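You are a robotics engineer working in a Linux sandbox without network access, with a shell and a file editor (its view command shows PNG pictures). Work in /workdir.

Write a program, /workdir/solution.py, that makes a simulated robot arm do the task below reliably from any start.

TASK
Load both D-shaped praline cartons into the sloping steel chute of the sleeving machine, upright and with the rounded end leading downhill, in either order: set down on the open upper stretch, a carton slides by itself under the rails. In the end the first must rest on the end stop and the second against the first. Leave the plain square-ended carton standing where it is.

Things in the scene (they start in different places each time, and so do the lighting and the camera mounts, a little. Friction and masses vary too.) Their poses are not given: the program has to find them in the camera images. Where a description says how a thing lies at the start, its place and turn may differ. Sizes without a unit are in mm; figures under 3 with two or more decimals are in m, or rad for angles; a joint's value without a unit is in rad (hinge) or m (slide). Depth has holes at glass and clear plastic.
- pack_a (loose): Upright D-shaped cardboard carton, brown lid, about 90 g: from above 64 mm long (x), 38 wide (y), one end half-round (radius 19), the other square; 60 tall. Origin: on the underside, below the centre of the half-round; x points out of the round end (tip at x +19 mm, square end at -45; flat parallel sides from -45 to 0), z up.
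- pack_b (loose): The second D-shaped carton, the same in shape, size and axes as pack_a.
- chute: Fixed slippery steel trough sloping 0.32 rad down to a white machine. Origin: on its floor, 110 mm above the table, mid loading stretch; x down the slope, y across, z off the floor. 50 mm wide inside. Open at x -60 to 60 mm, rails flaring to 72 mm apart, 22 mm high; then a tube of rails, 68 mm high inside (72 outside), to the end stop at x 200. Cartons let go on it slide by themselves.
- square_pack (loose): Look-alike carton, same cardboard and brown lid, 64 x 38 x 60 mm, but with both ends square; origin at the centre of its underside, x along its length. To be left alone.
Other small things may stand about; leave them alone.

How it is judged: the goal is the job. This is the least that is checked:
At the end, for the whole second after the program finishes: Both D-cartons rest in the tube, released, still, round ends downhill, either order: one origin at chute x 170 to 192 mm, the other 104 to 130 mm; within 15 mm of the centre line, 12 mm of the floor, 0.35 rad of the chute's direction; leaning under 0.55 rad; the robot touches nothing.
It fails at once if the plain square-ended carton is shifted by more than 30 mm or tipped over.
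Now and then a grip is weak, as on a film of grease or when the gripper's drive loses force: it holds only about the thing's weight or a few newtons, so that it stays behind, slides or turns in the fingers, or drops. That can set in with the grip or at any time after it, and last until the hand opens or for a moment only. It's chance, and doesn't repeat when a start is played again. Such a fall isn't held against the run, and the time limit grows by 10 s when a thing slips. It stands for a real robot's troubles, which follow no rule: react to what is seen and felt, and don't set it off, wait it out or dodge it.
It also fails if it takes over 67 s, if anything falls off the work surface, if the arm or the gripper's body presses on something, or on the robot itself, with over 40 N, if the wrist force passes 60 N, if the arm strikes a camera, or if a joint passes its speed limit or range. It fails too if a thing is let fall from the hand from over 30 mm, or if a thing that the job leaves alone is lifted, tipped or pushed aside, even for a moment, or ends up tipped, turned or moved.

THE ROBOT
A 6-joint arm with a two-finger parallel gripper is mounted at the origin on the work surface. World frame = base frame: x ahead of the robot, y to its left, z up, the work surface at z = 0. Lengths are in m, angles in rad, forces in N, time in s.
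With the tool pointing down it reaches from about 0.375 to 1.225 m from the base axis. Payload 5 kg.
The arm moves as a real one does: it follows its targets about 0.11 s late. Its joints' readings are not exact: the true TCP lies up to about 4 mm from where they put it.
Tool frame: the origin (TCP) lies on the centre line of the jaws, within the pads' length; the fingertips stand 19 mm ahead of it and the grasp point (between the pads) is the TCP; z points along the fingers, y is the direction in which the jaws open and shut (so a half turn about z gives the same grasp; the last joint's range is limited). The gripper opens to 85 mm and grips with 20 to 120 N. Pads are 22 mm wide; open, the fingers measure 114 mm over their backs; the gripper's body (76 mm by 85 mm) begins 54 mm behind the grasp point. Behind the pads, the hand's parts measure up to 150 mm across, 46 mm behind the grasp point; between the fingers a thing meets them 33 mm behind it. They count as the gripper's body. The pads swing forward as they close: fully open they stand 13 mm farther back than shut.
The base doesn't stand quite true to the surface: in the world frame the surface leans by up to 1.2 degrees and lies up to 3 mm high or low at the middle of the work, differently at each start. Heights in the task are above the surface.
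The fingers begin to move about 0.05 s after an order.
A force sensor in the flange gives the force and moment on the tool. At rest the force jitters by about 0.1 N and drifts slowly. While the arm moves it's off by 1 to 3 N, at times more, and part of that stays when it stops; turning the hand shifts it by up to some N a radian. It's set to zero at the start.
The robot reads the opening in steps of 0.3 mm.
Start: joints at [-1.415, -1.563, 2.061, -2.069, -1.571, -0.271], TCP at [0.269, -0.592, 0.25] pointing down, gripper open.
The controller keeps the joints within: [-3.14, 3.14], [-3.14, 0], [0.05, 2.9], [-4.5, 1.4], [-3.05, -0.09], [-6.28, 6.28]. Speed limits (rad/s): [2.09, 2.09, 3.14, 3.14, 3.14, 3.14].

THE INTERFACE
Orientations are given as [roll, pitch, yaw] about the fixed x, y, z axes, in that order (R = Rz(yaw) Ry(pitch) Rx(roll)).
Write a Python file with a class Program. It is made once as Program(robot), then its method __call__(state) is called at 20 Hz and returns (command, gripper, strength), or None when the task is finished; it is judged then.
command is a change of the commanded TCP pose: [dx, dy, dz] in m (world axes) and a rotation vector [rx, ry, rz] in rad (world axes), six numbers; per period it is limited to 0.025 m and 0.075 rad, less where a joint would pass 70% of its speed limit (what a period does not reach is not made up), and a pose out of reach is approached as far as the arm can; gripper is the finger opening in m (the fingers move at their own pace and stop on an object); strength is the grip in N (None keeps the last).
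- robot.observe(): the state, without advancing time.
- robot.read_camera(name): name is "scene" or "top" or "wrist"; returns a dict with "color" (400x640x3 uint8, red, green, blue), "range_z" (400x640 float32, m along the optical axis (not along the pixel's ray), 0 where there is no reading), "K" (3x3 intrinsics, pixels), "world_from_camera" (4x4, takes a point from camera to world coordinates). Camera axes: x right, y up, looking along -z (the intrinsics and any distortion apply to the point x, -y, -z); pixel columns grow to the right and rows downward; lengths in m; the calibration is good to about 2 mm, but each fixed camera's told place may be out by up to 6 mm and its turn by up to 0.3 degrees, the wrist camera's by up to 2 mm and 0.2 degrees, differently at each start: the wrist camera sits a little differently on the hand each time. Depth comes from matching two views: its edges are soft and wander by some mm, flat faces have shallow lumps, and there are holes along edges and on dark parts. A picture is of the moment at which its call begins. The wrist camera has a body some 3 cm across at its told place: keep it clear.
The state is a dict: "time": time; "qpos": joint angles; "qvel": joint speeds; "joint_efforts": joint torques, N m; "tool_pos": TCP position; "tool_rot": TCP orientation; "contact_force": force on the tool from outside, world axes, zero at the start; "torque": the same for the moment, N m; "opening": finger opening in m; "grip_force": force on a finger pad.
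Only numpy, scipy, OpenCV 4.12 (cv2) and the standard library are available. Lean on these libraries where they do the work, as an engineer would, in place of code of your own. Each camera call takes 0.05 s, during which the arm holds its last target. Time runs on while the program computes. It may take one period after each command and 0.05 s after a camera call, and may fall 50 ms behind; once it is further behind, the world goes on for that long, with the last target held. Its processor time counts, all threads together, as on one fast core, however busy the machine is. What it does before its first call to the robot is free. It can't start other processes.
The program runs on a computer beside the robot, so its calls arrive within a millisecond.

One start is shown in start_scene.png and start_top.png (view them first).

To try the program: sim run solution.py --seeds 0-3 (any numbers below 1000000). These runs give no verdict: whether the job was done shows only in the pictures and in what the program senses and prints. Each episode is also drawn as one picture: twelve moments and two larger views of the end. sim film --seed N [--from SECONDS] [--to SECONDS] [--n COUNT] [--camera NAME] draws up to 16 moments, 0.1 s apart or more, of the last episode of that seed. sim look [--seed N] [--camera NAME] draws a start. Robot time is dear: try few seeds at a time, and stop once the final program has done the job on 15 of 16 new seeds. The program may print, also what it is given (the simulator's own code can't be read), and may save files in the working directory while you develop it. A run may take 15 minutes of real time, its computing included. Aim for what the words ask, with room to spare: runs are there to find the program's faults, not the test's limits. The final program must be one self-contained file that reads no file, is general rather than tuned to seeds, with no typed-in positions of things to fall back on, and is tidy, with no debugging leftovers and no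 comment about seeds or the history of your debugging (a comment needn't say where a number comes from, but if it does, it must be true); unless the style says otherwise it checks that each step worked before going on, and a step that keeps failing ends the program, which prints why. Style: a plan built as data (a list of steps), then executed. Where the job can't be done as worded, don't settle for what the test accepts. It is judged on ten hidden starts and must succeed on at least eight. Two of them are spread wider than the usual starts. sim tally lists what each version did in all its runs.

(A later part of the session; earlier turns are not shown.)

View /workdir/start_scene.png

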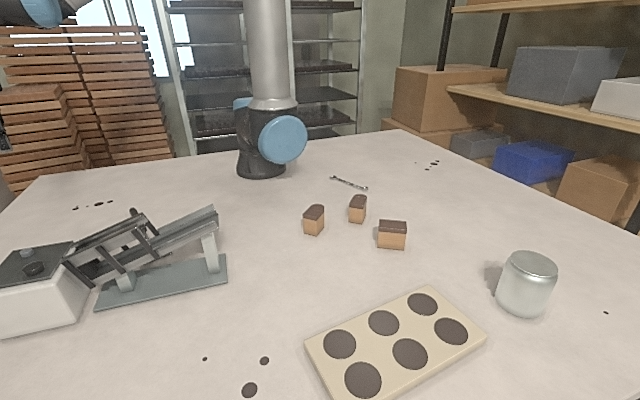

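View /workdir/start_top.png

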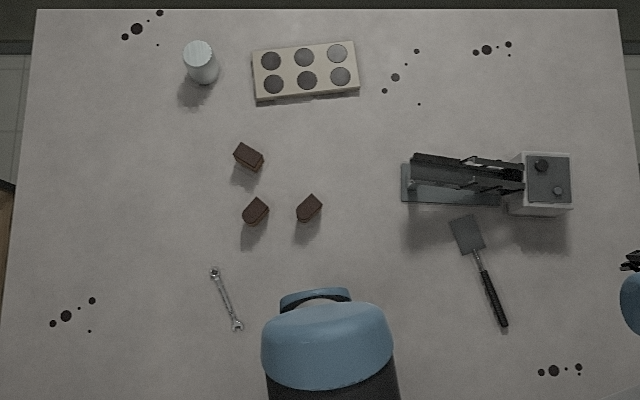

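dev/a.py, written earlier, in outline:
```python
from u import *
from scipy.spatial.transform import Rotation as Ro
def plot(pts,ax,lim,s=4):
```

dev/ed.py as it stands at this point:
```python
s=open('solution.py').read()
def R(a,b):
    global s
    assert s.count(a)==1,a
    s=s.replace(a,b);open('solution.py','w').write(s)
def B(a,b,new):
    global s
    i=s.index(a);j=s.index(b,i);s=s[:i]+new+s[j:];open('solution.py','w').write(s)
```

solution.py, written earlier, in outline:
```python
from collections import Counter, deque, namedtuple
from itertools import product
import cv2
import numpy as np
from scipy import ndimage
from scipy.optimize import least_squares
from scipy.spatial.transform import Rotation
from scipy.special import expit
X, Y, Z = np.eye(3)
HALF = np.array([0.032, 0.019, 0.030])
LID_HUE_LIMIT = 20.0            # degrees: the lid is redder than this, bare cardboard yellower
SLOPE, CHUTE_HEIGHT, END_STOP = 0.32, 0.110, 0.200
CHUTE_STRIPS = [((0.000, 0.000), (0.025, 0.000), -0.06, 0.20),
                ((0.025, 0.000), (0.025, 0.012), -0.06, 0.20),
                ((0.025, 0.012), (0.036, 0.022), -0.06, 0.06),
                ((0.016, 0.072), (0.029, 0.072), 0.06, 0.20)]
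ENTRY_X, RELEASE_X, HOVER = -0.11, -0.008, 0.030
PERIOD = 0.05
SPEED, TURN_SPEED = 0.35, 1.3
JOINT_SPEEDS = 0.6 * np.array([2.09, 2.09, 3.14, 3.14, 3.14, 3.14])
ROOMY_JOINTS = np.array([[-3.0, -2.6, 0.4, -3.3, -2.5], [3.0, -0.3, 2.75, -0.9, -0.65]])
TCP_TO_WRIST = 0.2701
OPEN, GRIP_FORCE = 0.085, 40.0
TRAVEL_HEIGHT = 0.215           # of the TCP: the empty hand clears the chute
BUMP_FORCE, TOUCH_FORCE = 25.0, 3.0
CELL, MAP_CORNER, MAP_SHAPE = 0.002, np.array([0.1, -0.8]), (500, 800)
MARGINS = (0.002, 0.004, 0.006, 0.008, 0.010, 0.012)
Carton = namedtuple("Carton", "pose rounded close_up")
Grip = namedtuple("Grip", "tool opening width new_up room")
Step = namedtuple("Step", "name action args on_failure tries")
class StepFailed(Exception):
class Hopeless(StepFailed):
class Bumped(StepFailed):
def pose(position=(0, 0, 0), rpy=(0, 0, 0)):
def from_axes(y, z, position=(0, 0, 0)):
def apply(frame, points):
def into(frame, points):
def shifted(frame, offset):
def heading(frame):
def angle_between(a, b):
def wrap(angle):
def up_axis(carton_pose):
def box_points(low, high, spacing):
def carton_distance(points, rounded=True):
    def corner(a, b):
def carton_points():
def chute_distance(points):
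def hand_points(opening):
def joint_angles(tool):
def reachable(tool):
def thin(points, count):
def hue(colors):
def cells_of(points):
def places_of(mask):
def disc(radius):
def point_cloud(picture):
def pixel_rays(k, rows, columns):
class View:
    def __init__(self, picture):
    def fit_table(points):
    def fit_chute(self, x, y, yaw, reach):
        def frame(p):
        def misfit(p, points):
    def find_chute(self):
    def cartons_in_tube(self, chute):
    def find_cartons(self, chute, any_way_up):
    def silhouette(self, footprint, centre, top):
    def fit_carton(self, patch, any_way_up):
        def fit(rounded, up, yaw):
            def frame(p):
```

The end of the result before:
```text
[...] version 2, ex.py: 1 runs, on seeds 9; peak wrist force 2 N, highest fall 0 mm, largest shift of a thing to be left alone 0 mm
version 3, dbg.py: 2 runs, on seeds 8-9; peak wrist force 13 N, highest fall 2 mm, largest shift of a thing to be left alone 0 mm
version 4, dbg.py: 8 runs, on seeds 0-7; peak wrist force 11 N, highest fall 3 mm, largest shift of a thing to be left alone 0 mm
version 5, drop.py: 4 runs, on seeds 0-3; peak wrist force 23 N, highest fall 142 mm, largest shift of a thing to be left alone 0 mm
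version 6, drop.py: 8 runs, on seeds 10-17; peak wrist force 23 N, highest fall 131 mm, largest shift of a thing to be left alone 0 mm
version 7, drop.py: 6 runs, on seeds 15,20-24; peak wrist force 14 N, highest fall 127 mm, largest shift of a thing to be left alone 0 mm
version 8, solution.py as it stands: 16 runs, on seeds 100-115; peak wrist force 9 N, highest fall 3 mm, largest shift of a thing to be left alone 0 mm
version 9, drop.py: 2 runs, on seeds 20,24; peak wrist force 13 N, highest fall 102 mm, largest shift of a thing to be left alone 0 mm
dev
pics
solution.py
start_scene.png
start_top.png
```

```bash
cd /workdir/dev; cat > t5.py <<'E'
import sys;sys.path.insert(0,'..');sys.dont_write_bytecode=True
from solution import *
import pickle
from a import plot
ims=[]
for k,t0 in (('111768',23),('111954',30)):
    P,l=pickle.load(open(f'data/r{k}.pkl','rb'))
    n,p,s=[q for q in P if q[2]['time']>t0 and q[2]['opening']<0.05][0]
    pts,_=point_cloud(p);lv=View([q for q in P if q[2]['time']<t0][-1][1]).level
    pts=into(pose(s['tool_pos'],s['tool_rot']),pts[into(lv,pts)[:,2]>0.008]);pts=pts[abs(pts[:,1])<0.015]
    ims.append(np.hstack([p['color'][...,::-1],plot([pts*(1,1,-1)],(0,2),(-80,80,-60,40))]))
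cv2.imwrite('a.png',np.vstack(ims))
E
python3 t5.py
```

View /workdir/dev/a.png

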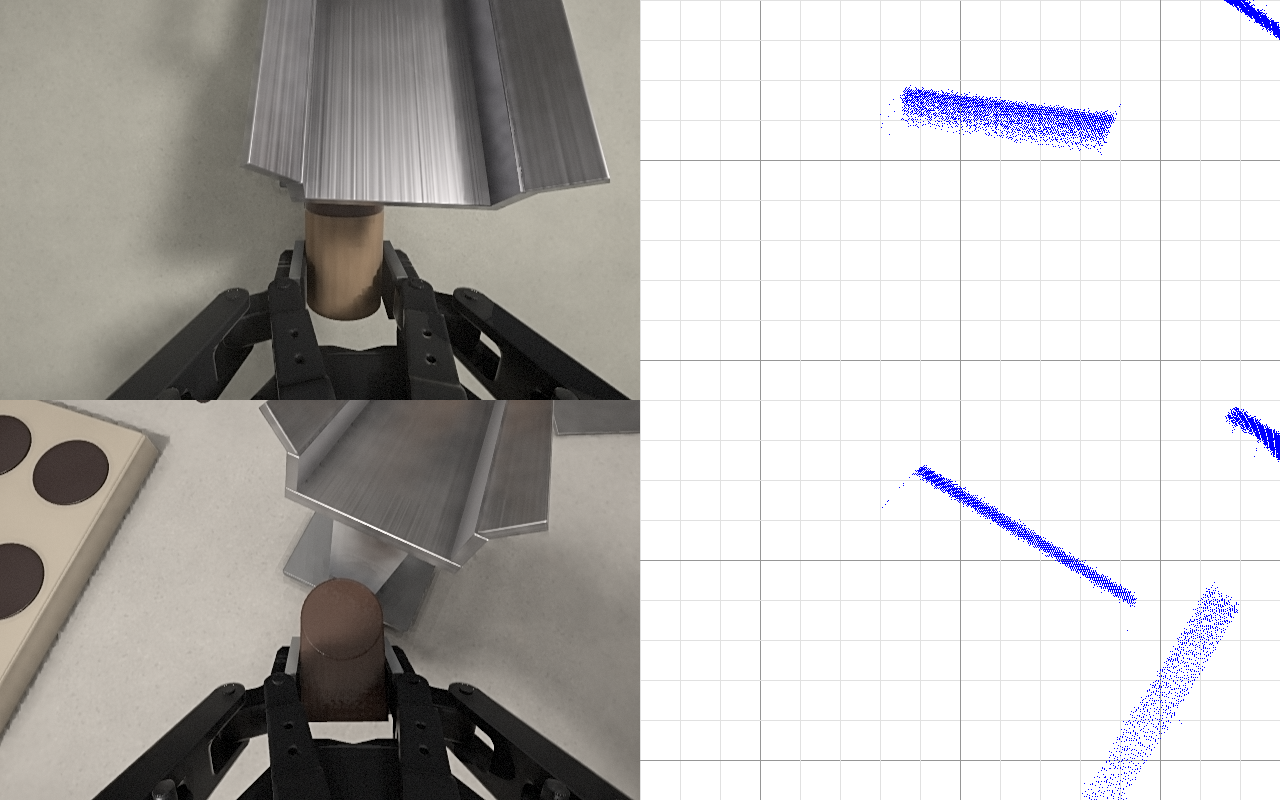

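```bash
cd /workdir; PYTHONDONTWRITEBYTECODE=1 PYTHONPATH=dev python3 - <<'E'
from ed import *
B("        def misfit(p):\n            return np.append(carton_distance(into(frame(p), points)), p *","    # ------------------------------------------------------------ handling",'''        def fit(start, sample):
            def misfit(p):
                return np.append(carton_distance(into(frame(p), sample)), p * (0.1, 0.1, 0.002))

            return least_squares(misfit, start, loss="cauchy", f_scale=0.002, x_scale=(1, 1, 30),
                                 max_nfev=15)

        starts = product([0], (0, 0.015), (0, -0.5, 0.5))
        best = min((fit(start, points) for start in starts),
                   key=lambda result: result.cost + 1e-4 * abs(result.x[2]))
        self.held = frame(fit(best.x, points[np.abs(best.fun[:len(points)]) < 0.005]).x)
        return angle_between(self.grip.tool @ self.held, self.carton.pose)

''')
R("returns how far it has slid and turned.","returns how far it has turned since the grip.")
R('''        slid, turned = self.measure_held()
        force = self.state["grip_force"]
        if slid > 0.007 or turned > 0.15 or force < GRIP_FORCE / 3:''','''        turned, force = self.measure_held(), self.state["grip_force"]
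        rise = (self.tool() @ self.held)[2, 3] - self.carton.pose[2, 3]
        if rise < 0.007 or turned > MAX_TURN_IN_HAND or force < GRIP_FORCE / 3:''')
R("slid {slid * 1000:.0f} mm, ","the carton rose {rise * 1000:.0f} mm ")
R('f"turned {turned:.2f} rad"','f"and turned {turned:.2f} rad"')
R('''        _, turned = self.measure_held()
        if turned > 0.4:''','''        if self.measure_held() > MAX_TURN_IN_HAND:''')
R("BUMP_FORCE, TOUCH_FORCE = 25.0, 3.0\n","BUMP_FORCE, TOUCH_FORCE = 25.0, 3.0\nMAX_TURN_IN_HAND = 0.4          # making up for more would lean the hand onto the tube\n")
E
awk 'length>100' solution.py; mkdir -p data; cat solution.py dev/dbg_tail.py dev/hook_mouth.py > dev/drop.py; sim run dev/drop.py --seeds 20,24,25,26 | cut -c1-150 | grep -v -e touch_down -e printed -e drawn
```

```text
seed 20: stopped at 87.00 s: out of time (87.0 s, 1.67 s of it while the program computed)
  peaks (forces smoothed over 0.04 s; joint_speed as a share of its limit): {'wrist_N': 17.23, 'joint_speed': 0.44}
      3.53 inspect (array([0.4841, 0.0428, 0.0297]), array([-0., -0.,  1.]), 0.062, 0.038, None, 0.012, 'tilt 0.01')
      6.39 held 0.00062367272283928 [-0.      0.      0.0133] open 0.0375 grip 40.1
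    FORCED DROP 7.0917 [-0.1614  0.011   0.0249]
    7.6 s: 'carry 1' failed: the carton slipped out of the fingers
    9.6 s: 'confirm 1' failed: the carton is not in the chute
      11.99 inspect (array([0.4417, 0.3304, 0.0258]), array([0., 0., 1.]), 0.062, 0.038, None, 0.012, 'tilt 0.01')
      14.88 held 0.0004865899239053841 [0.0033 0.     0.0135] open 0.0375 grip 40.1
      17.13 held 0.00017594282951724263 [0.0041 0.     0.0155] open 0.0373 grip 43.0
      22.50 inspect (array([ 0.484 , -0.0187,  0.0364]), array([ 1., -0.,  0.]), 0.062, 0.038, array([ 1., -0.,  0.]), 0.012, 'tilt 0.56')
      25.63 held 0.15371368298931928 [0.0078 0.     0.0245] open 0.0370 grip 40.2
      28.13 held 0.1527930458647868 [0.0047 0.     0.0231] open 0.0370 grip 40.2
      30.28 put_on_table 
      31.63 inspect (array([0.5136, 0.0849, 0.0313]), array([ 1., -0.,  0.]), 0.062, 0.038, array([ 1., -0.,  0.]), 0.012, 'tilt 0.01')
      34.72 held 0.003455677739486592 [0.0022 0.     0.0219] open 0.0378 grip 2.9
      36.02 held 0.005842078949598205 [0.0023 0.     0.0155] open 0.0378 grip 3.5
    36.4 s: 'prepare 2' failed: poor grip: 3 N, the carton rose 1 mm and turned 0.00 rad
      38.12 inspect (array([0.5134, 0.0848, 0.0313]), array([ 1., -0.,  0.]), 0.062, 0.038, array([ 1., -0.,  0.]), 0.012, 'tilt 0.01')
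      41.10 held 0.0014776146647754321 [0.0025 0.     0.0073] open 0.0373 grip 40.1
      42.15 held 0.0036447988848824662 [0.0025 0.     0.0073] open 0.0373 grip 40.1
      44.10 put_on_table 
      45.35 inspect (array([0.5153, 0.0823, 0.0314]), array([ 1., -0.,  0.]), 0.062, 0.038, array([ 1., -0.,  0.]), 0.012, 'tilt 0.01')
      48.33 held 0.002349635996087653 [0.0025 0.     0.0073] open 0.0373 grip 40.0
      49.38 held 0.00227327914524638 [0.0024 0.     0.0073] open 0.0373 grip 40.0
      51.33 put_on_table 
      52.58 inspect (array([0.5152, 0.0822, 0.0314]), array([ 1., -0.,  0.]), 0.062, 0.038, array([ 1., -0.,  0.]), 0.012, 'tilt 0.01')
      55.62 held 0.0036992848829232655 [0.0026 0.     0.0073] open 0.0373 grip 40.1
      56.67 held 0.0031698685626755673 [0.0026 0.     0.0072] open 0.0373 grip 40.1
      58.62 put_on_table 
      59.87 inspect (array([0.5152, 0.0822, 0.0314]), array([ 1., -0.,  0.]), 0.062, 0.038, array([ 1., -0.,  0.]), 0.012, 'tilt 0.01')
      62.88 held 0.000861991921908861 [ 0.0025 -0.      0.0073] open 0.0373 grip 40.1
      63.88 held 0.0020900702808586673 [ 0.0025 -0.      0.0073] open 0.0373 grip 40.1
      65.83 put_on_table 
    65.8 s: 'prepare 2' failed: the carton will not stand upright and clear
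      67.53 inspect (array([0.5152, 0.0823, 0.0314]), array([ 1., -0.,  0.]), 0.062, 0.038, array([ 1., -0.,  0.]), 0.012, 'tilt 0.01')
      70.57 held 0.0032163559824155766 [0.0025 0.     0.0073] open 0.0373 grip 40.1
      71.57 held 0.004026899822939806 [0.0025 0.     0.0074] open 0.0373 grip 40.1
      73.52 put_on_table 
      74.77 inspect (array([0.5152, 0.0822, 0.0315]), array([ 1., -0.,  0.]), 0.062, 0.038, array([ 1., -0.,  0.]), 0.012, 'tilt 0.01')
      77.84 held 0.003838922581863059 [0.0024 0.     0.0073] open 0.0373 grip 40.1
      78.84 held 0.0031414593302592823 [0.0024 0.     0.0074] open 0.0373 grip 40.1
      80.79 put_on_table 
      82.04 inspect (array([0.5153, 0.0822, 0.0314]), array([ 1., -0.,  0.]), 0.062, 0.038, array([ 1., -0.,  0.]), 0.012, 'tilt 0.01')
      85.07 held 0.0011163865231882525 [0.0024 0.     0.0073] open 0.0373 grip 40.0
      86.07 held 0.002242328525142139 [0.0024 0.     0.0073] open 0.0373 grip 40.1
seed 24: ran (47.13 s, 0.82 s of it while the program computed)
  peaks (forces smoothed over 0.04 s; joint_speed as a share of its limit): {'wrist_N': 12.81, 'joint_speed': 0.59}
      3.88 inspect (array([0.5015, 0.0877, 0.0297]), array([0., 0., 1.]), 0.062, 0.038, None, 0.012, 'tilt 0.02')
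      6.82 held 0.0025239229798787836 [-0.0026  0.      0.014 ] open 0.0375 grip 40.1
    FORCED DROP 9.0667 [-0.1375 -0.0088  0.0751]
    9.6 s: 'carry 1' failed: the carton slipped out of the fingers
    13.6 s: 'confirm 1' failed: the carton is not in the chute
      15.87 inspect (array([0.4182, 0.2958, 0.0318]), array([ 0., -0.,  1.]), 0.062, 0.038, None, 0.012, 'tilt 0.02')
      18.77 held 0.00047556857094733606 [-0.0014  0.      0.0138] open 0.0375 grip 40.1
      21.82 held 0.0033148916729747063 [-0.0014  0.      0.0138] open 0.0375 grip 40.1
      29.52 inspect (array([0.5807, 0.0003, 0.0289]), array([-0.,  0.,  1.]), 0.062, 0.038, array([-0.,  0.,  1.]), 0.01, 'tilt 0.29')
      32.52 held 0.0015491565664915892 [0.0132 0.     0.0186] open 0.0375 grip 39.9
      34.37 held 0.0010390308194977765 [0.0137 0.     0.0187] open 0.0375 grip 39.9
      36.57 put_on_table 
      37.77 inspect (array([0.5146, 0.0815, 0.0293]), array([-0.,  0.,  1.]), 0.062, 0.038, None, 0.012, 'tilt 0.02')
      40.62 held 0.0004398820770910727 [ 0.0034 -0.      0.0136] open 0.0375 grip 40.1
      42.42 held 0.0027416522693724243 [ 0.0035 -0.      0.0136] open 0.0375 grip 40.1
    45.8 s: both cartons are seen in place in the tube
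    key 111954 cam [-0.     -0.0006 -0.    ]
seed 25: ran (27.99 s, 0.54 s of it while the program computed)
  peaks (forces smoothed over 0.04 s; joint_speed as a share of its limit): {'wrist_N': 6.45, 'joint_speed': 0.59}
    3.7 s: 'prepare 1' failed: from close up this carton is the square-ended one
      5.20 inspect (array([0.5068, 0.2451, 0.0284]), array([ 0., -0.,  1.]), 0.062, 0.038, None, 0.012, 'tilt 0.02')
      8.09 held 0.00506967055241036 [0.0019 0.     0.0142] open 0.0375 grip 40.1
    FORCED DROP 9.5917 [-0.1136  0.0115  0.074 ]
      10.14 held 0.007318700890222079 [0.0258 0.     0.043 ] open 0.0356 grip 39.3
      15.49 inspect (array([0.4001, 0.3836, 0.0288]), array([0., 0., 1.]), 0.062, 0.038, None, 0.012, 'tilt 0.02')
      18.39 held 0.007252476640426607 [-0.0007  0.      0.0136] open 0.0375 grip 40.1
      21.19 held 0.004789454123713356 [-0.0008  0.      0.0137] open 0.0375 grip 40.1
    26.6 s: both cartons are seen in place in the tube
    key 112548 cam [-0.     -0.0003 -0.    ]
seed 26: ran (42.37 s, 0.62 s of it while the program computed)
  peaks (forces smoothed over 0.04 s; joint_speed as a share of its limit): {'wrist_N': 6.89, 'joint_speed': 0.57}
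      4.01 inspect (array([0.4688, 0.1591, 0.0266]), array([0., 0., 1.]), 0.062, 0.038, None, 0.012, 'tilt 0.01')
      6.99 held 0.00268572609818168 [-0.0005  0.      0.0137] open 0.0375 grip 40.1
    FORCED DROP 9.5417 [-0.1302  0.0014  0.0722]
    10.1 s: 'carry 1' failed: the carton slipped out of the fingers
    14.0 s: 'confirm 1' failed: the carton is not in the chute
      15.59 inspect (array([ 0.5299, -0.0535,  0.0279]), array([-0., -0.,  1.]), 0.062, 0.038, None, 0.012, 'tilt 0.01')
      20.71 held 0.005267400682162183 [-0.0095  0.      0.0137] open 0.0375 grip 40.1
      22.36 held 0.005907815546733766 [-0.0096  0.      0.0137] open 0.0375 grip 40.1
      29.76 inspect (array([0.548 , 0.2628, 0.0257]), array([0., 0., 1.]), 0.062, 0.038, None, 0.012, 'tilt 0.01')
      32.72 held 0.003587826357840644 [-0.0003  0.      0.0136] open 0.0375 grip 40.1
      35.62 held 0.0043416348830196605 [-0.0003  0.      0.0136] open 0.0375 grip 40.1
    41.0 s: both cartons are seen in place in the tube
    key 112317 cam [0.     0.0005 0.    ]
4 run
```

```bash
cd /workdir; PYTHONDONTWRITEBYTECODE=1 PYTHONPATH=dev python3 - <<'E'
from ed import *
B("        hand, half_height = hand_points","        yield from self.carry_to(shifted(tool",'''        hand, open_hand = hand_points(self.grip.opening), hand_points(OPEN)
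        next_grips = [local for local, _ in grip_frames(up, *ways_to_handle(up)[0])[:2]]

        def workable(rest):
            """There is room to set it down like this, and for the grip it needs next."""
            return (obstacles.room(rest @ np.linalg.inv(self.held), hand) >= MARGINS[-1]
                    and any(obstacles.room(rest @ g, open_hand) >= MARGINS[-1] for g in next_grips))

        for spot in spots[np.argsort(-merit)[:60:3]]:
            centre = spot + Z * (HALF @ np.abs(up))
            rests = [self.level @ pose(centre, (0, 0, yaw)) @ stance_for(up)
                     for yaw in np.arange(16) * np.pi / 8]
            rests = [rest for rest in rests if workable(rest)]
            if rests:
                break
        else:
            raise StepFailed("there is no free spot to set the carton down")
        rest = min(rests, key=lambda r: angle_between(r, here @ self.held))
        tool = rest @ np.linalg.inv(self.held)
''')
E
cat > dev/t6.py <<'E'
import sys;sys.path.insert(0,'.');sys.dont_write_bytecode=True
from solution import *
o=Obstacles(np.zeros(MAP_SHAPE,np.float32),np.eye(4),np.array([1.12,-.16,.45]));oh=hand_points(OPEN)
for up in (Z,-Z,Y,-Y,X):
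  for r in (.53,.66,.79):
    g=[l for l,_ in grip_frames(up,*ways_to_handle(up)[0])[:2]]
    rests=[pose((r,0.05,HALF@abs(up)),(0,0,y))@stance_for(up) for y in np.arange(16)*np.pi/8]
    print(up,r,''.join('#' if any(o.room(x@l,oh)>=.012 for l in g) else '.' for x in rests))
E
python3 dev/t6.py; awk 'length>100' solution.py
cat solution.py dev/dbg_tail.py dev/hook_mouth.py > dev/drop.py; (cat solution.py dev/dbg_tail.py dev/hook_drop.py; echo 'DLO,DHI,SALT=1.2,2.0,3') > dev/drop2.py; (sim run dev/drop.py --seeds 20,22; sim run dev/drop2.py --seeds 30-33) | cut -c1-150 | grep -v -e touch_down -e printed -e drawn -e held
```

```text
[0. 0. 1.] 0.53 ################
[0. 0. 1.] 0.66 ################
[0. 0. 1.] 0.79 ################
[-0. -0. -1.] 0.53 ..############..
[-0. -0. -1.] 0.66 ..############..
[-0. -0. -1.] 0.79 ..####..######..
[0. 1. 0.] 0.53 ##########....##
[0. 1. 0.] 0.66 ##########....##
[0. 1. 0.] 0.79 ##..######....##
[-0. -1. -0.] 0.53 ##....##########
[-0. -1. -0.] 0.66 ##....##########
[-0. -1. -0.] 0.79 ##....####..####
[1. 0. 0.] 0.53 ..############..
[1. 0. 0.] 0.66 ..############..
[1. 0. 0.] 0.79 ..####..######..
seed 20: ran (55.45 s, 0.85 s of it while the program computed)
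  peaks (forces smoothed over 0.04 s; joint_speed as a share of its limit): {'wrist_N': 11.37, 'joint_speed': 0.49}
      3.54 inspect (array([0.4841, 0.0428, 0.0297]), array([-0., -0.,  1.]), 0.062, 0.038, None, 0.012, 'tilt 0.01')
    FORCED DROP 7.0917 [-0.1615  0.011   0.025 ]
    7.6 s: 'carry 1' failed: the carton slipped out of the fingers
    9.6 s: 'confirm 1' failed: the carton is not in the chute
      11.94 inspect (array([0.4415, 0.3305, 0.0258]), array([0., 0., 1.]), 0.062, 0.038, None, 0.012, 'tilt 0.01')
      22.53 inspect (array([ 0.4852, -0.0178,  0.036 ]), array([ 1., -0.,  0.]), 0.062, 0.038, array([ 1., -0.,  0.]), 0.012, 'tilt 0.55')
      30.75 put_on_table 
      32.35 inspect (array([0.5103, 0.0882, 0.0314]), array([ 1., -0.,  0.]), 0.062, 0.038, array([0., 0., 1.]), 0.012, 'tilt 0.78')
      40.81 put_on_table 
      42.41 inspect (array([0.5137, 0.0833, 0.0294]), array([-0., -0.,  1.]), 0.062, 0.038, None, 0.012, 'tilt 0.01')
    54.1 s: both cartons are seen in place in the tube
    key 111768 cam [0.     0.0011 0.    ]
seed 22: ran (55.51 s, 0.81 s of it while the program computed)
  peaks (forces smoothed over 0.04 s; joint_speed as a share of its limit): {'wrist_N': 12.79, 'joint_speed': 0.59}
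      3.84 inspect (array([0.4944, 0.1521, 0.0268]), array([-0., -0.,  1.]), 0.062, 0.038, None, 0.012, 'tilt 0.02')
    FORCED DROP 8.3167 [-0.1453  0.0003  0.0678]
    8.9 s: 'carry 1' failed: the carton slipped out of the fingers
    10.6 s: 'confirm 1' failed: the carton is not in the chute
      13.57 inspect (array([0.3774, 0.3884, 0.0264]), array([-0., -0.,  1.]), 0.062, 0.038, None, 0.012, 'tilt 0.02')
      24.02 inspect (array([ 0.553, -0.037,  0.016]), array([ 0., -1., -0.]), 0.08399999999999999, 0.06, array([ 0., -1., -0.]), 0.012, 'tilt 0.01')
    29.5 s: 'prepare 2' failed: poor grip: 4 N, the carton rose 0 mm and turned 0.00 rad
      32.10 inspect (array([ 0.5518, -0.0343,  0.016 ]), array([ 0., -1., -0.]), 0.085, 0.064, array([0., 0., 1.]), 0.006, 'tilt 0.60')
      40.46 put_on_table 
      42.91 inspect (array([ 0.5529, -0.0374,  0.0274]), array([0., 0., 1.]), 0.062, 0.038, None, 0.012, 'tilt 0.01')
    54.2 s: both cartons are seen in place in the tube
    key 112723 cam [0.     0.0012 0.    ]
2 run
seed 30: ran (43.45 s, 0.85 s of it while the program computed)
  peaks (forces smoothed over 0.04 s; joint_speed as a share of its limit): {'wrist_N': 11.47, 'joint_speed': 0.48}
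      4.01 inspect (array([0.5723, 0.1196, 0.0283]), array([-0., -0.,  1.]), 0.062, 0.038, None, 0.012, 'tilt 0.01')
    FORCED DROP 8.1833 [0.5838 0.1024 0.21  ] [-0.1647 -0.0405  0.0516]
    8.7 s: 'carry 1' failed: the carton slipped out of the fingers
    11.2 s: 'confirm 1' failed: the carton is not in the chute
      13.44 inspect (array([0.3657, 0.2207, 0.0242]), array([ 0., -0.,  1.]), 0.062, 0.038, None, 0.012, 'tilt 0.01')
      23.33 inspect (array([0.5205, 0.1167, 0.0162]), array([ 0., -1., -0.]), 0.085, 0.064, array([0., 0., 1.]), 0.012, 'tilt 0.60')
      31.22 put_on_table 
      33.62 inspect (array([0.4918, 0.1575, 0.0267]), array([ 0., -0.,  1.]), 0.062, 0.038, None, 0.012, 'tilt 0.01')
    42.1 s: both cartons are seen in place in the tube
    key 110367 cam [0.    0.001 0.   ]
seed 31: ran (46.24 s, 0.74 s of it while the program computed)
  peaks (forces smoothed over 0.04 s; joint_speed as a share of its limit): {'wrist_N': 13.93, 'joint_speed': 0.43}
      4.63 inspect (array([0.5147, 0.2673, 0.0323]), array([-0.,  0.,  1.]), 0.062, 0.038, None, 0.012, 'tilt 0.01')
    FORCED DROP 8.575 [0.5872 0.1262 0.2152] [-0.2725 -0.0899  0.015 ]
    9.1 s: 'carry 1' failed: the carton slipped out of the fingers
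    10.8 s: 'confirm 1' failed: the carton is not in the chute
      13.38 inspect (array([0.3274, 0.2646, 0.0287]), array([ 0., -0.,  1.]), 0.062, 0.038, None, 0.012, 'tilt 0.01')
      27.73 inspect (array([0.5999, 0.1294, 0.0346]), array([1., 0., 0.]), 0.062, 0.038, array([0., 0., 1.]), 0.012, 'tilt 0.78')
      35.23 put_on_table 
      36.78 inspect (array([0.5917, 0.1411, 0.0327]), array([-0.,  0.,  1.]), 0.062, 0.038, None, 0.012, 'tilt 0.01')
    44.9 s: both cartons are seen in place in the tube
    key 110835 cam [0.     0.0023 0.    ]
seed 32: ran (47.61 s, 0.71 s of it while the program computed)
  peaks (forces smoothed over 0.04 s; joint_speed as a share of its limit): {'wrist_N': 8.86, 'joint_speed': 0.58}
      4.27 inspect (array([0.4704, 0.0682, 0.0325]), array([0., 0., 1.]), 0.062, 0.038, None, 0.012, 'tilt 0.01')
    FORCED DROP 7.9083 [0.5046 0.0569 0.1643] [-0.1983 -0.1743 -0.0134]
    8.4 s: 'carry 1' failed: the carton slipped out of the fingers
    11.6 s: 'confirm 1' failed: the carton is not in the chute
      14.57 inspect (array([0.3295, 0.3955, 0.0306]), array([-0., -0.,  1.]), 0.062, 0.038, None, 0.012, 'tilt 0.00')
      27.57 inspect (array([0.5549, 0.0932, 0.0216]), array([-0., -1.,  0.]), 0.085, 0.064, array([0., 0., 1.]), 0.012, 'tilt 0.78')
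      35.71 put_on_table 
      38.11 inspect (array([0.5516, 0.1002, 0.0326]), array([-0.,  0.,  1.]), 0.062, 0.038, None, 0.012, 'tilt 0.01')
    46.3 s: both cartons are seen in place in the tube
    key 113565 cam [0.     0.0006 0.    ]
seed 33: ran (48.18 s, 0.92 s of it while the program computed)
  peaks (forces smoothed over 0.04 s; joint_speed as a share of its limit): {'wrist_N': 10.64, 'joint_speed': 0.55}
      4.33 inspect (array([0.4903, 0.3043, 0.0265]), array([ 0., -0.,  1.]), 0.062, 0.038, None, 0.012, 'tilt 0.02')
    FORCED DROP 8.5833 [0.5753 0.076  0.2167] [-0.2074  0.1985  0.0466]
    9.1 s: 'carry 1' failed: the carton slipped out of the fingers
    10.8 s: 'confirm 1' failed: the carton is not in the chute
      13.23 inspect (array([0.6262, 0.2851, 0.0241]), array([-0.,  0.,  1.]), 0.062, 0.038, None, 0.012, 'tilt 0.02')
    27.9 s: 'prepare 2' failed: from close up this carton is the square-ended one
      29.00 inspect (array([0.503 , 0.053 , 0.0272]), array([ 0., -0.,  1.]), 0.085, 0.064, array([ 0., -0.,  1.]), 0.012, 'tilt 0.02')
      36.22 put_on_table 
      38.47 inspect (array([ 0.5738, -0.0191,  0.0266]), array([ 0., -0.,  1.]), 0.062, 0.038, None, 0.012, 'tilt 0.02')
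    46.8 s: both cartons are seen in place in the tube
    key 113433 cam [0.    0.001 0.   ]
4 run
```

```bash
cd /workdir; rm -rf data; sim run solution.py --seeds 200-215 | grep -v -e printed -e drawn | sed 's/(forces smoothed.*limit)//'; sim tally | tail -5| cut -c1-200; python3 - <<'E'
import cv2,glob,numpy as np
rows=[]
for s in range(200,216):
    im=cv2.imread(sorted(glob.glob(f'pics/film_*_{s}.png'))[-1])
    w=cv2.convertScaleAbs(cv2.resize(im[675:975,240:370],None,fx=1.5,fy=1.5),alpha=1.6)
    rows.append(np.hstack([w,np.vstack([im[:225,:300],im[450:675,900:]])]))
cv2.imwrite('dev/a.png',np.vstack([np.hstack(rows[i:i+4]) for i in range(0,16,4)]))
E
```

View /workdir/dev/a.png

```text
seed 200: ran (23.83 s, 0.43 s of it while the program computed)
  peaks : {'wrist_N': 7.52, 'joint_speed': 0.51}
    22.5 s: both cartons are seen in place in the tube
seed 201: ran (23.45 s, 0.5 s of it while the program computed)
  peaks : {'wrist_N': 7.41, 'joint_speed': 0.59}
    22.1 s: both cartons are seen in place in the tube
seed 202: ran (23.34 s, 0.54 s of it while the program computed)
  peaks : {'wrist_N': 8.92, 'joint_speed': 0.41}
    22.0 s: both cartons are seen in place in the tube
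seed 203: ran (26.51 s, 0.41 s of it while the program computed)
  peaks : {'wrist_N': 8.94, 'joint_speed': 0.55}
    25.2 s: both cartons are seen in place in the tube
seed 204: ran (35.65 s, 0.55 s of it while the program computed)
  peaks : {'wrist_N': 7.5, 'joint_speed': 0.57}
    8.1 s: 'take 1' failed: poor grip: 2 N, the carton rose -0 mm and turned 0.00 rad
    34.3 s: both cartons are seen in place in the tube
seed 205: ran (25.31 s, 0.41 s of it while the program computed)
  peaks : {'wrist_N': 5.5, 'joint_speed': 0.59}
    24.0 s: both cartons are seen in place in the tube
seed 206: ran (33.27 s, 0.62 s of it while the program computed)
  peaks : {'wrist_N': 8.04, 'joint_speed': 0.56}
    17.8 s: 'prepare 2' failed: from close up this carton is the square-ended one
    31.9 s: both cartons are seen in place in the tube
seed 207: ran (30.32 s, 0.53 s of it while the program computed)
  peaks : {'wrist_N': 5.86, 'joint_speed': 0.54}
    29.0 s: both cartons are seen in place in the tube
seed 208: ran (27.02 s, 0.57 s of it while the program computed)
  peaks : {'wrist_N': 6.42, 'joint_speed': 0.56}
    25.7 s: both cartons are seen in place in the tube
seed 209: ran (28.51 s, 0.61 s of it while the program computed)
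  peaks : {'wrist_N': 5.48, 'joint_speed': 0.57}
    3.9 s: 'prepare 1' failed: from close up this carton is the square-ended one
    27.2 s: both cartons are seen in place in the tube
seed 210: ran (28.22 s, 0.42 s of it while the program computed)
  peaks : {'wrist_N': 8.12, 'joint_speed': 0.44}
    26.9 s: both cartons are seen in place in the tube
seed 211: ran (27.57 s, 0.47 s of it while the program computed)
  peaks : {'wrist_N': 5.16, 'joint_speed': 0.52}
    26.2 s: both cartons are seen in place in the tube
seed 212: ran (36.74 s, 0.59 s of it while the program computed)
  peaks : {'wrist_N': 6.17, 'joint_speed': 0.52}
    3.9 s: 'prepare 1' failed: from close up this carton is the square-ended one
    9.7 s: 'take 1' failed: poor grip: 2 N, the carton rose -1 mm and turned 0.00 rad
    35.4 s: both cartons are seen in place in the tube
seed 213: ran (27.49 s, 0.44 s of it while the program computed)
  peaks : {'wrist_N': 6.45, 'joint_speed': 0.56}
    26.1 s: both cartons are seen in place in the tube
seed 214: ran (27.97 s, 0.42 s of it while the program computed)
  peaks : {'wrist_N': 7.54, 'joint_speed': 0.43}
    26.6 s: both cartons are seen in place in the tube
seed 215: ran (29.23 s, 0.43 s of it while the program computed)
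  peaks : {'wrist_N': 6.27, 'joint_speed': 0.52}
    27.9 s: both cartons are seen in place in the tube
16 run
version 9, drop.py: 2 runs, on seeds 20,24; peak wrist force 13 N, highest fall 102 mm, largest shift of a thing to be left alone 0 mm
version 10, dev/drop.py: 4 runs, on seeds 20,24-26; peak wrist force 17 N, highest fall 116 mm, largest shift of a thing to be left alone 0 mm
version 11, dev/drop.py: 2 runs, on seeds 20,22; peak wrist force 13 N, highest fall 102 mm, largest shift of a thing to be left alone 0 mm
version 12, dev/drop2.py: 4 runs, on seeds 30-33; peak wrist force 14 N, highest fall 142 mm, largest shift of a thing to be left alone 0 mm
version 13, solution.py as it stands: 16 runs, on seeds 200-215; peak wrist force 9 N, highest fall 3 mm, largest shift of a thing to be left alone 0 mm
```

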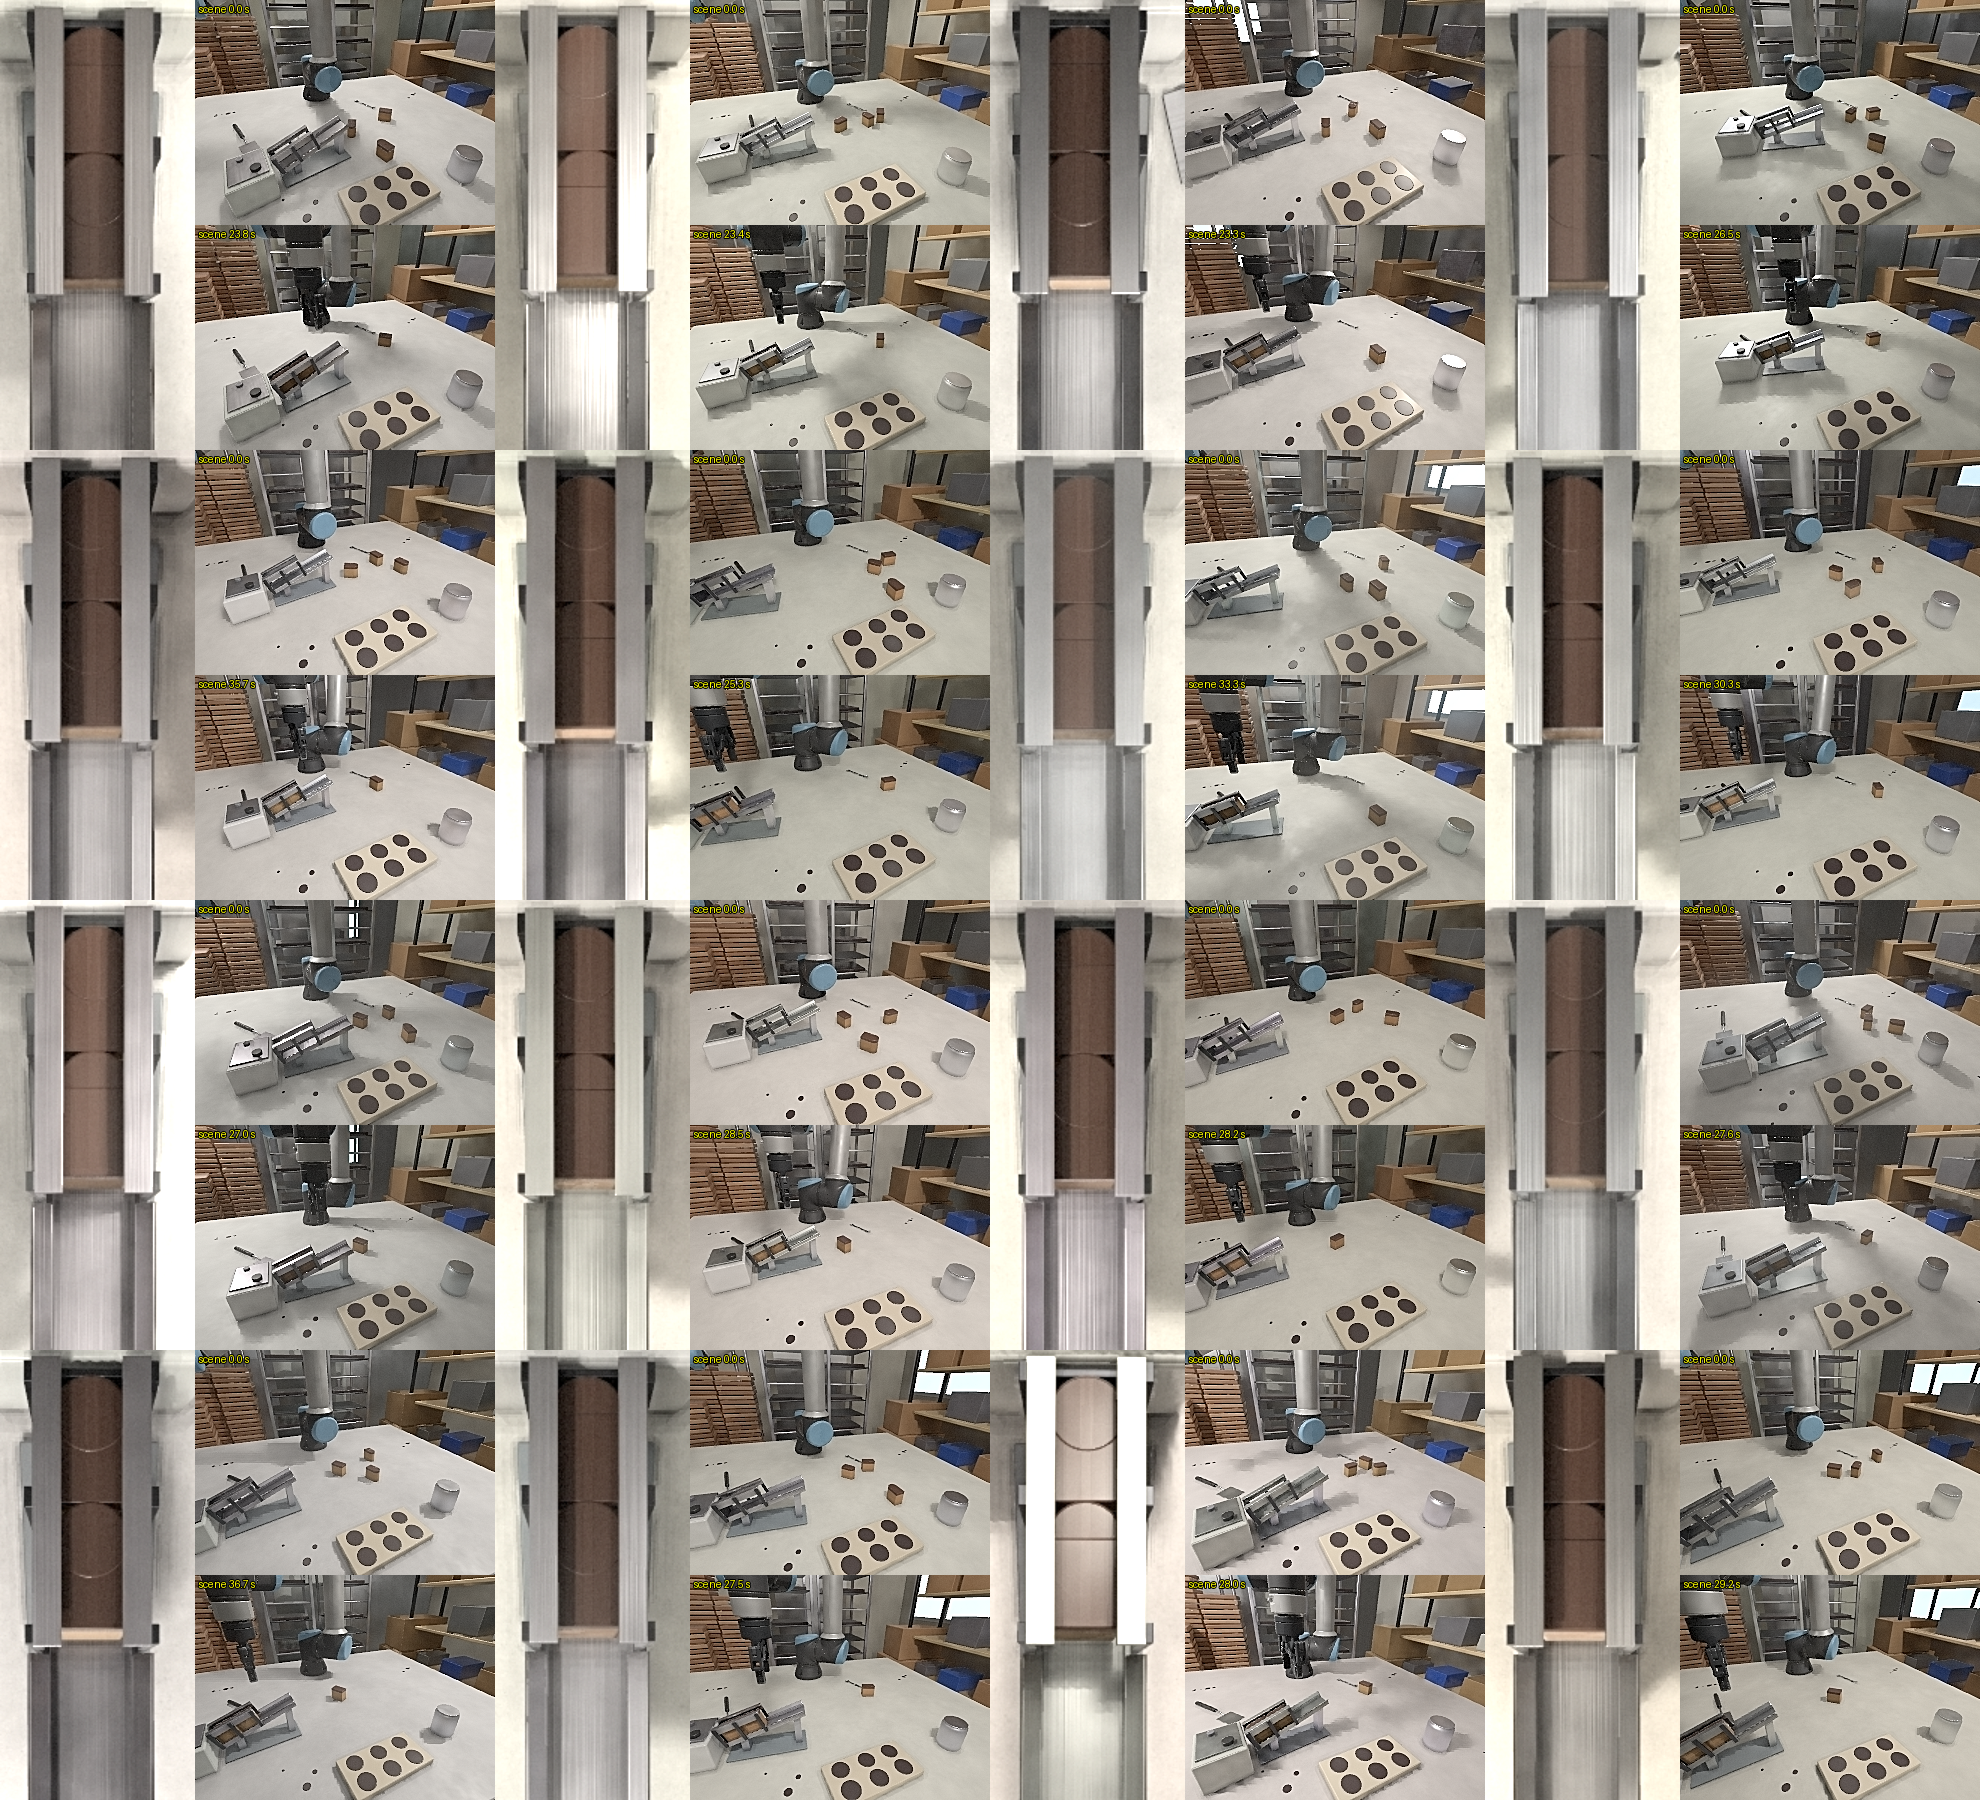

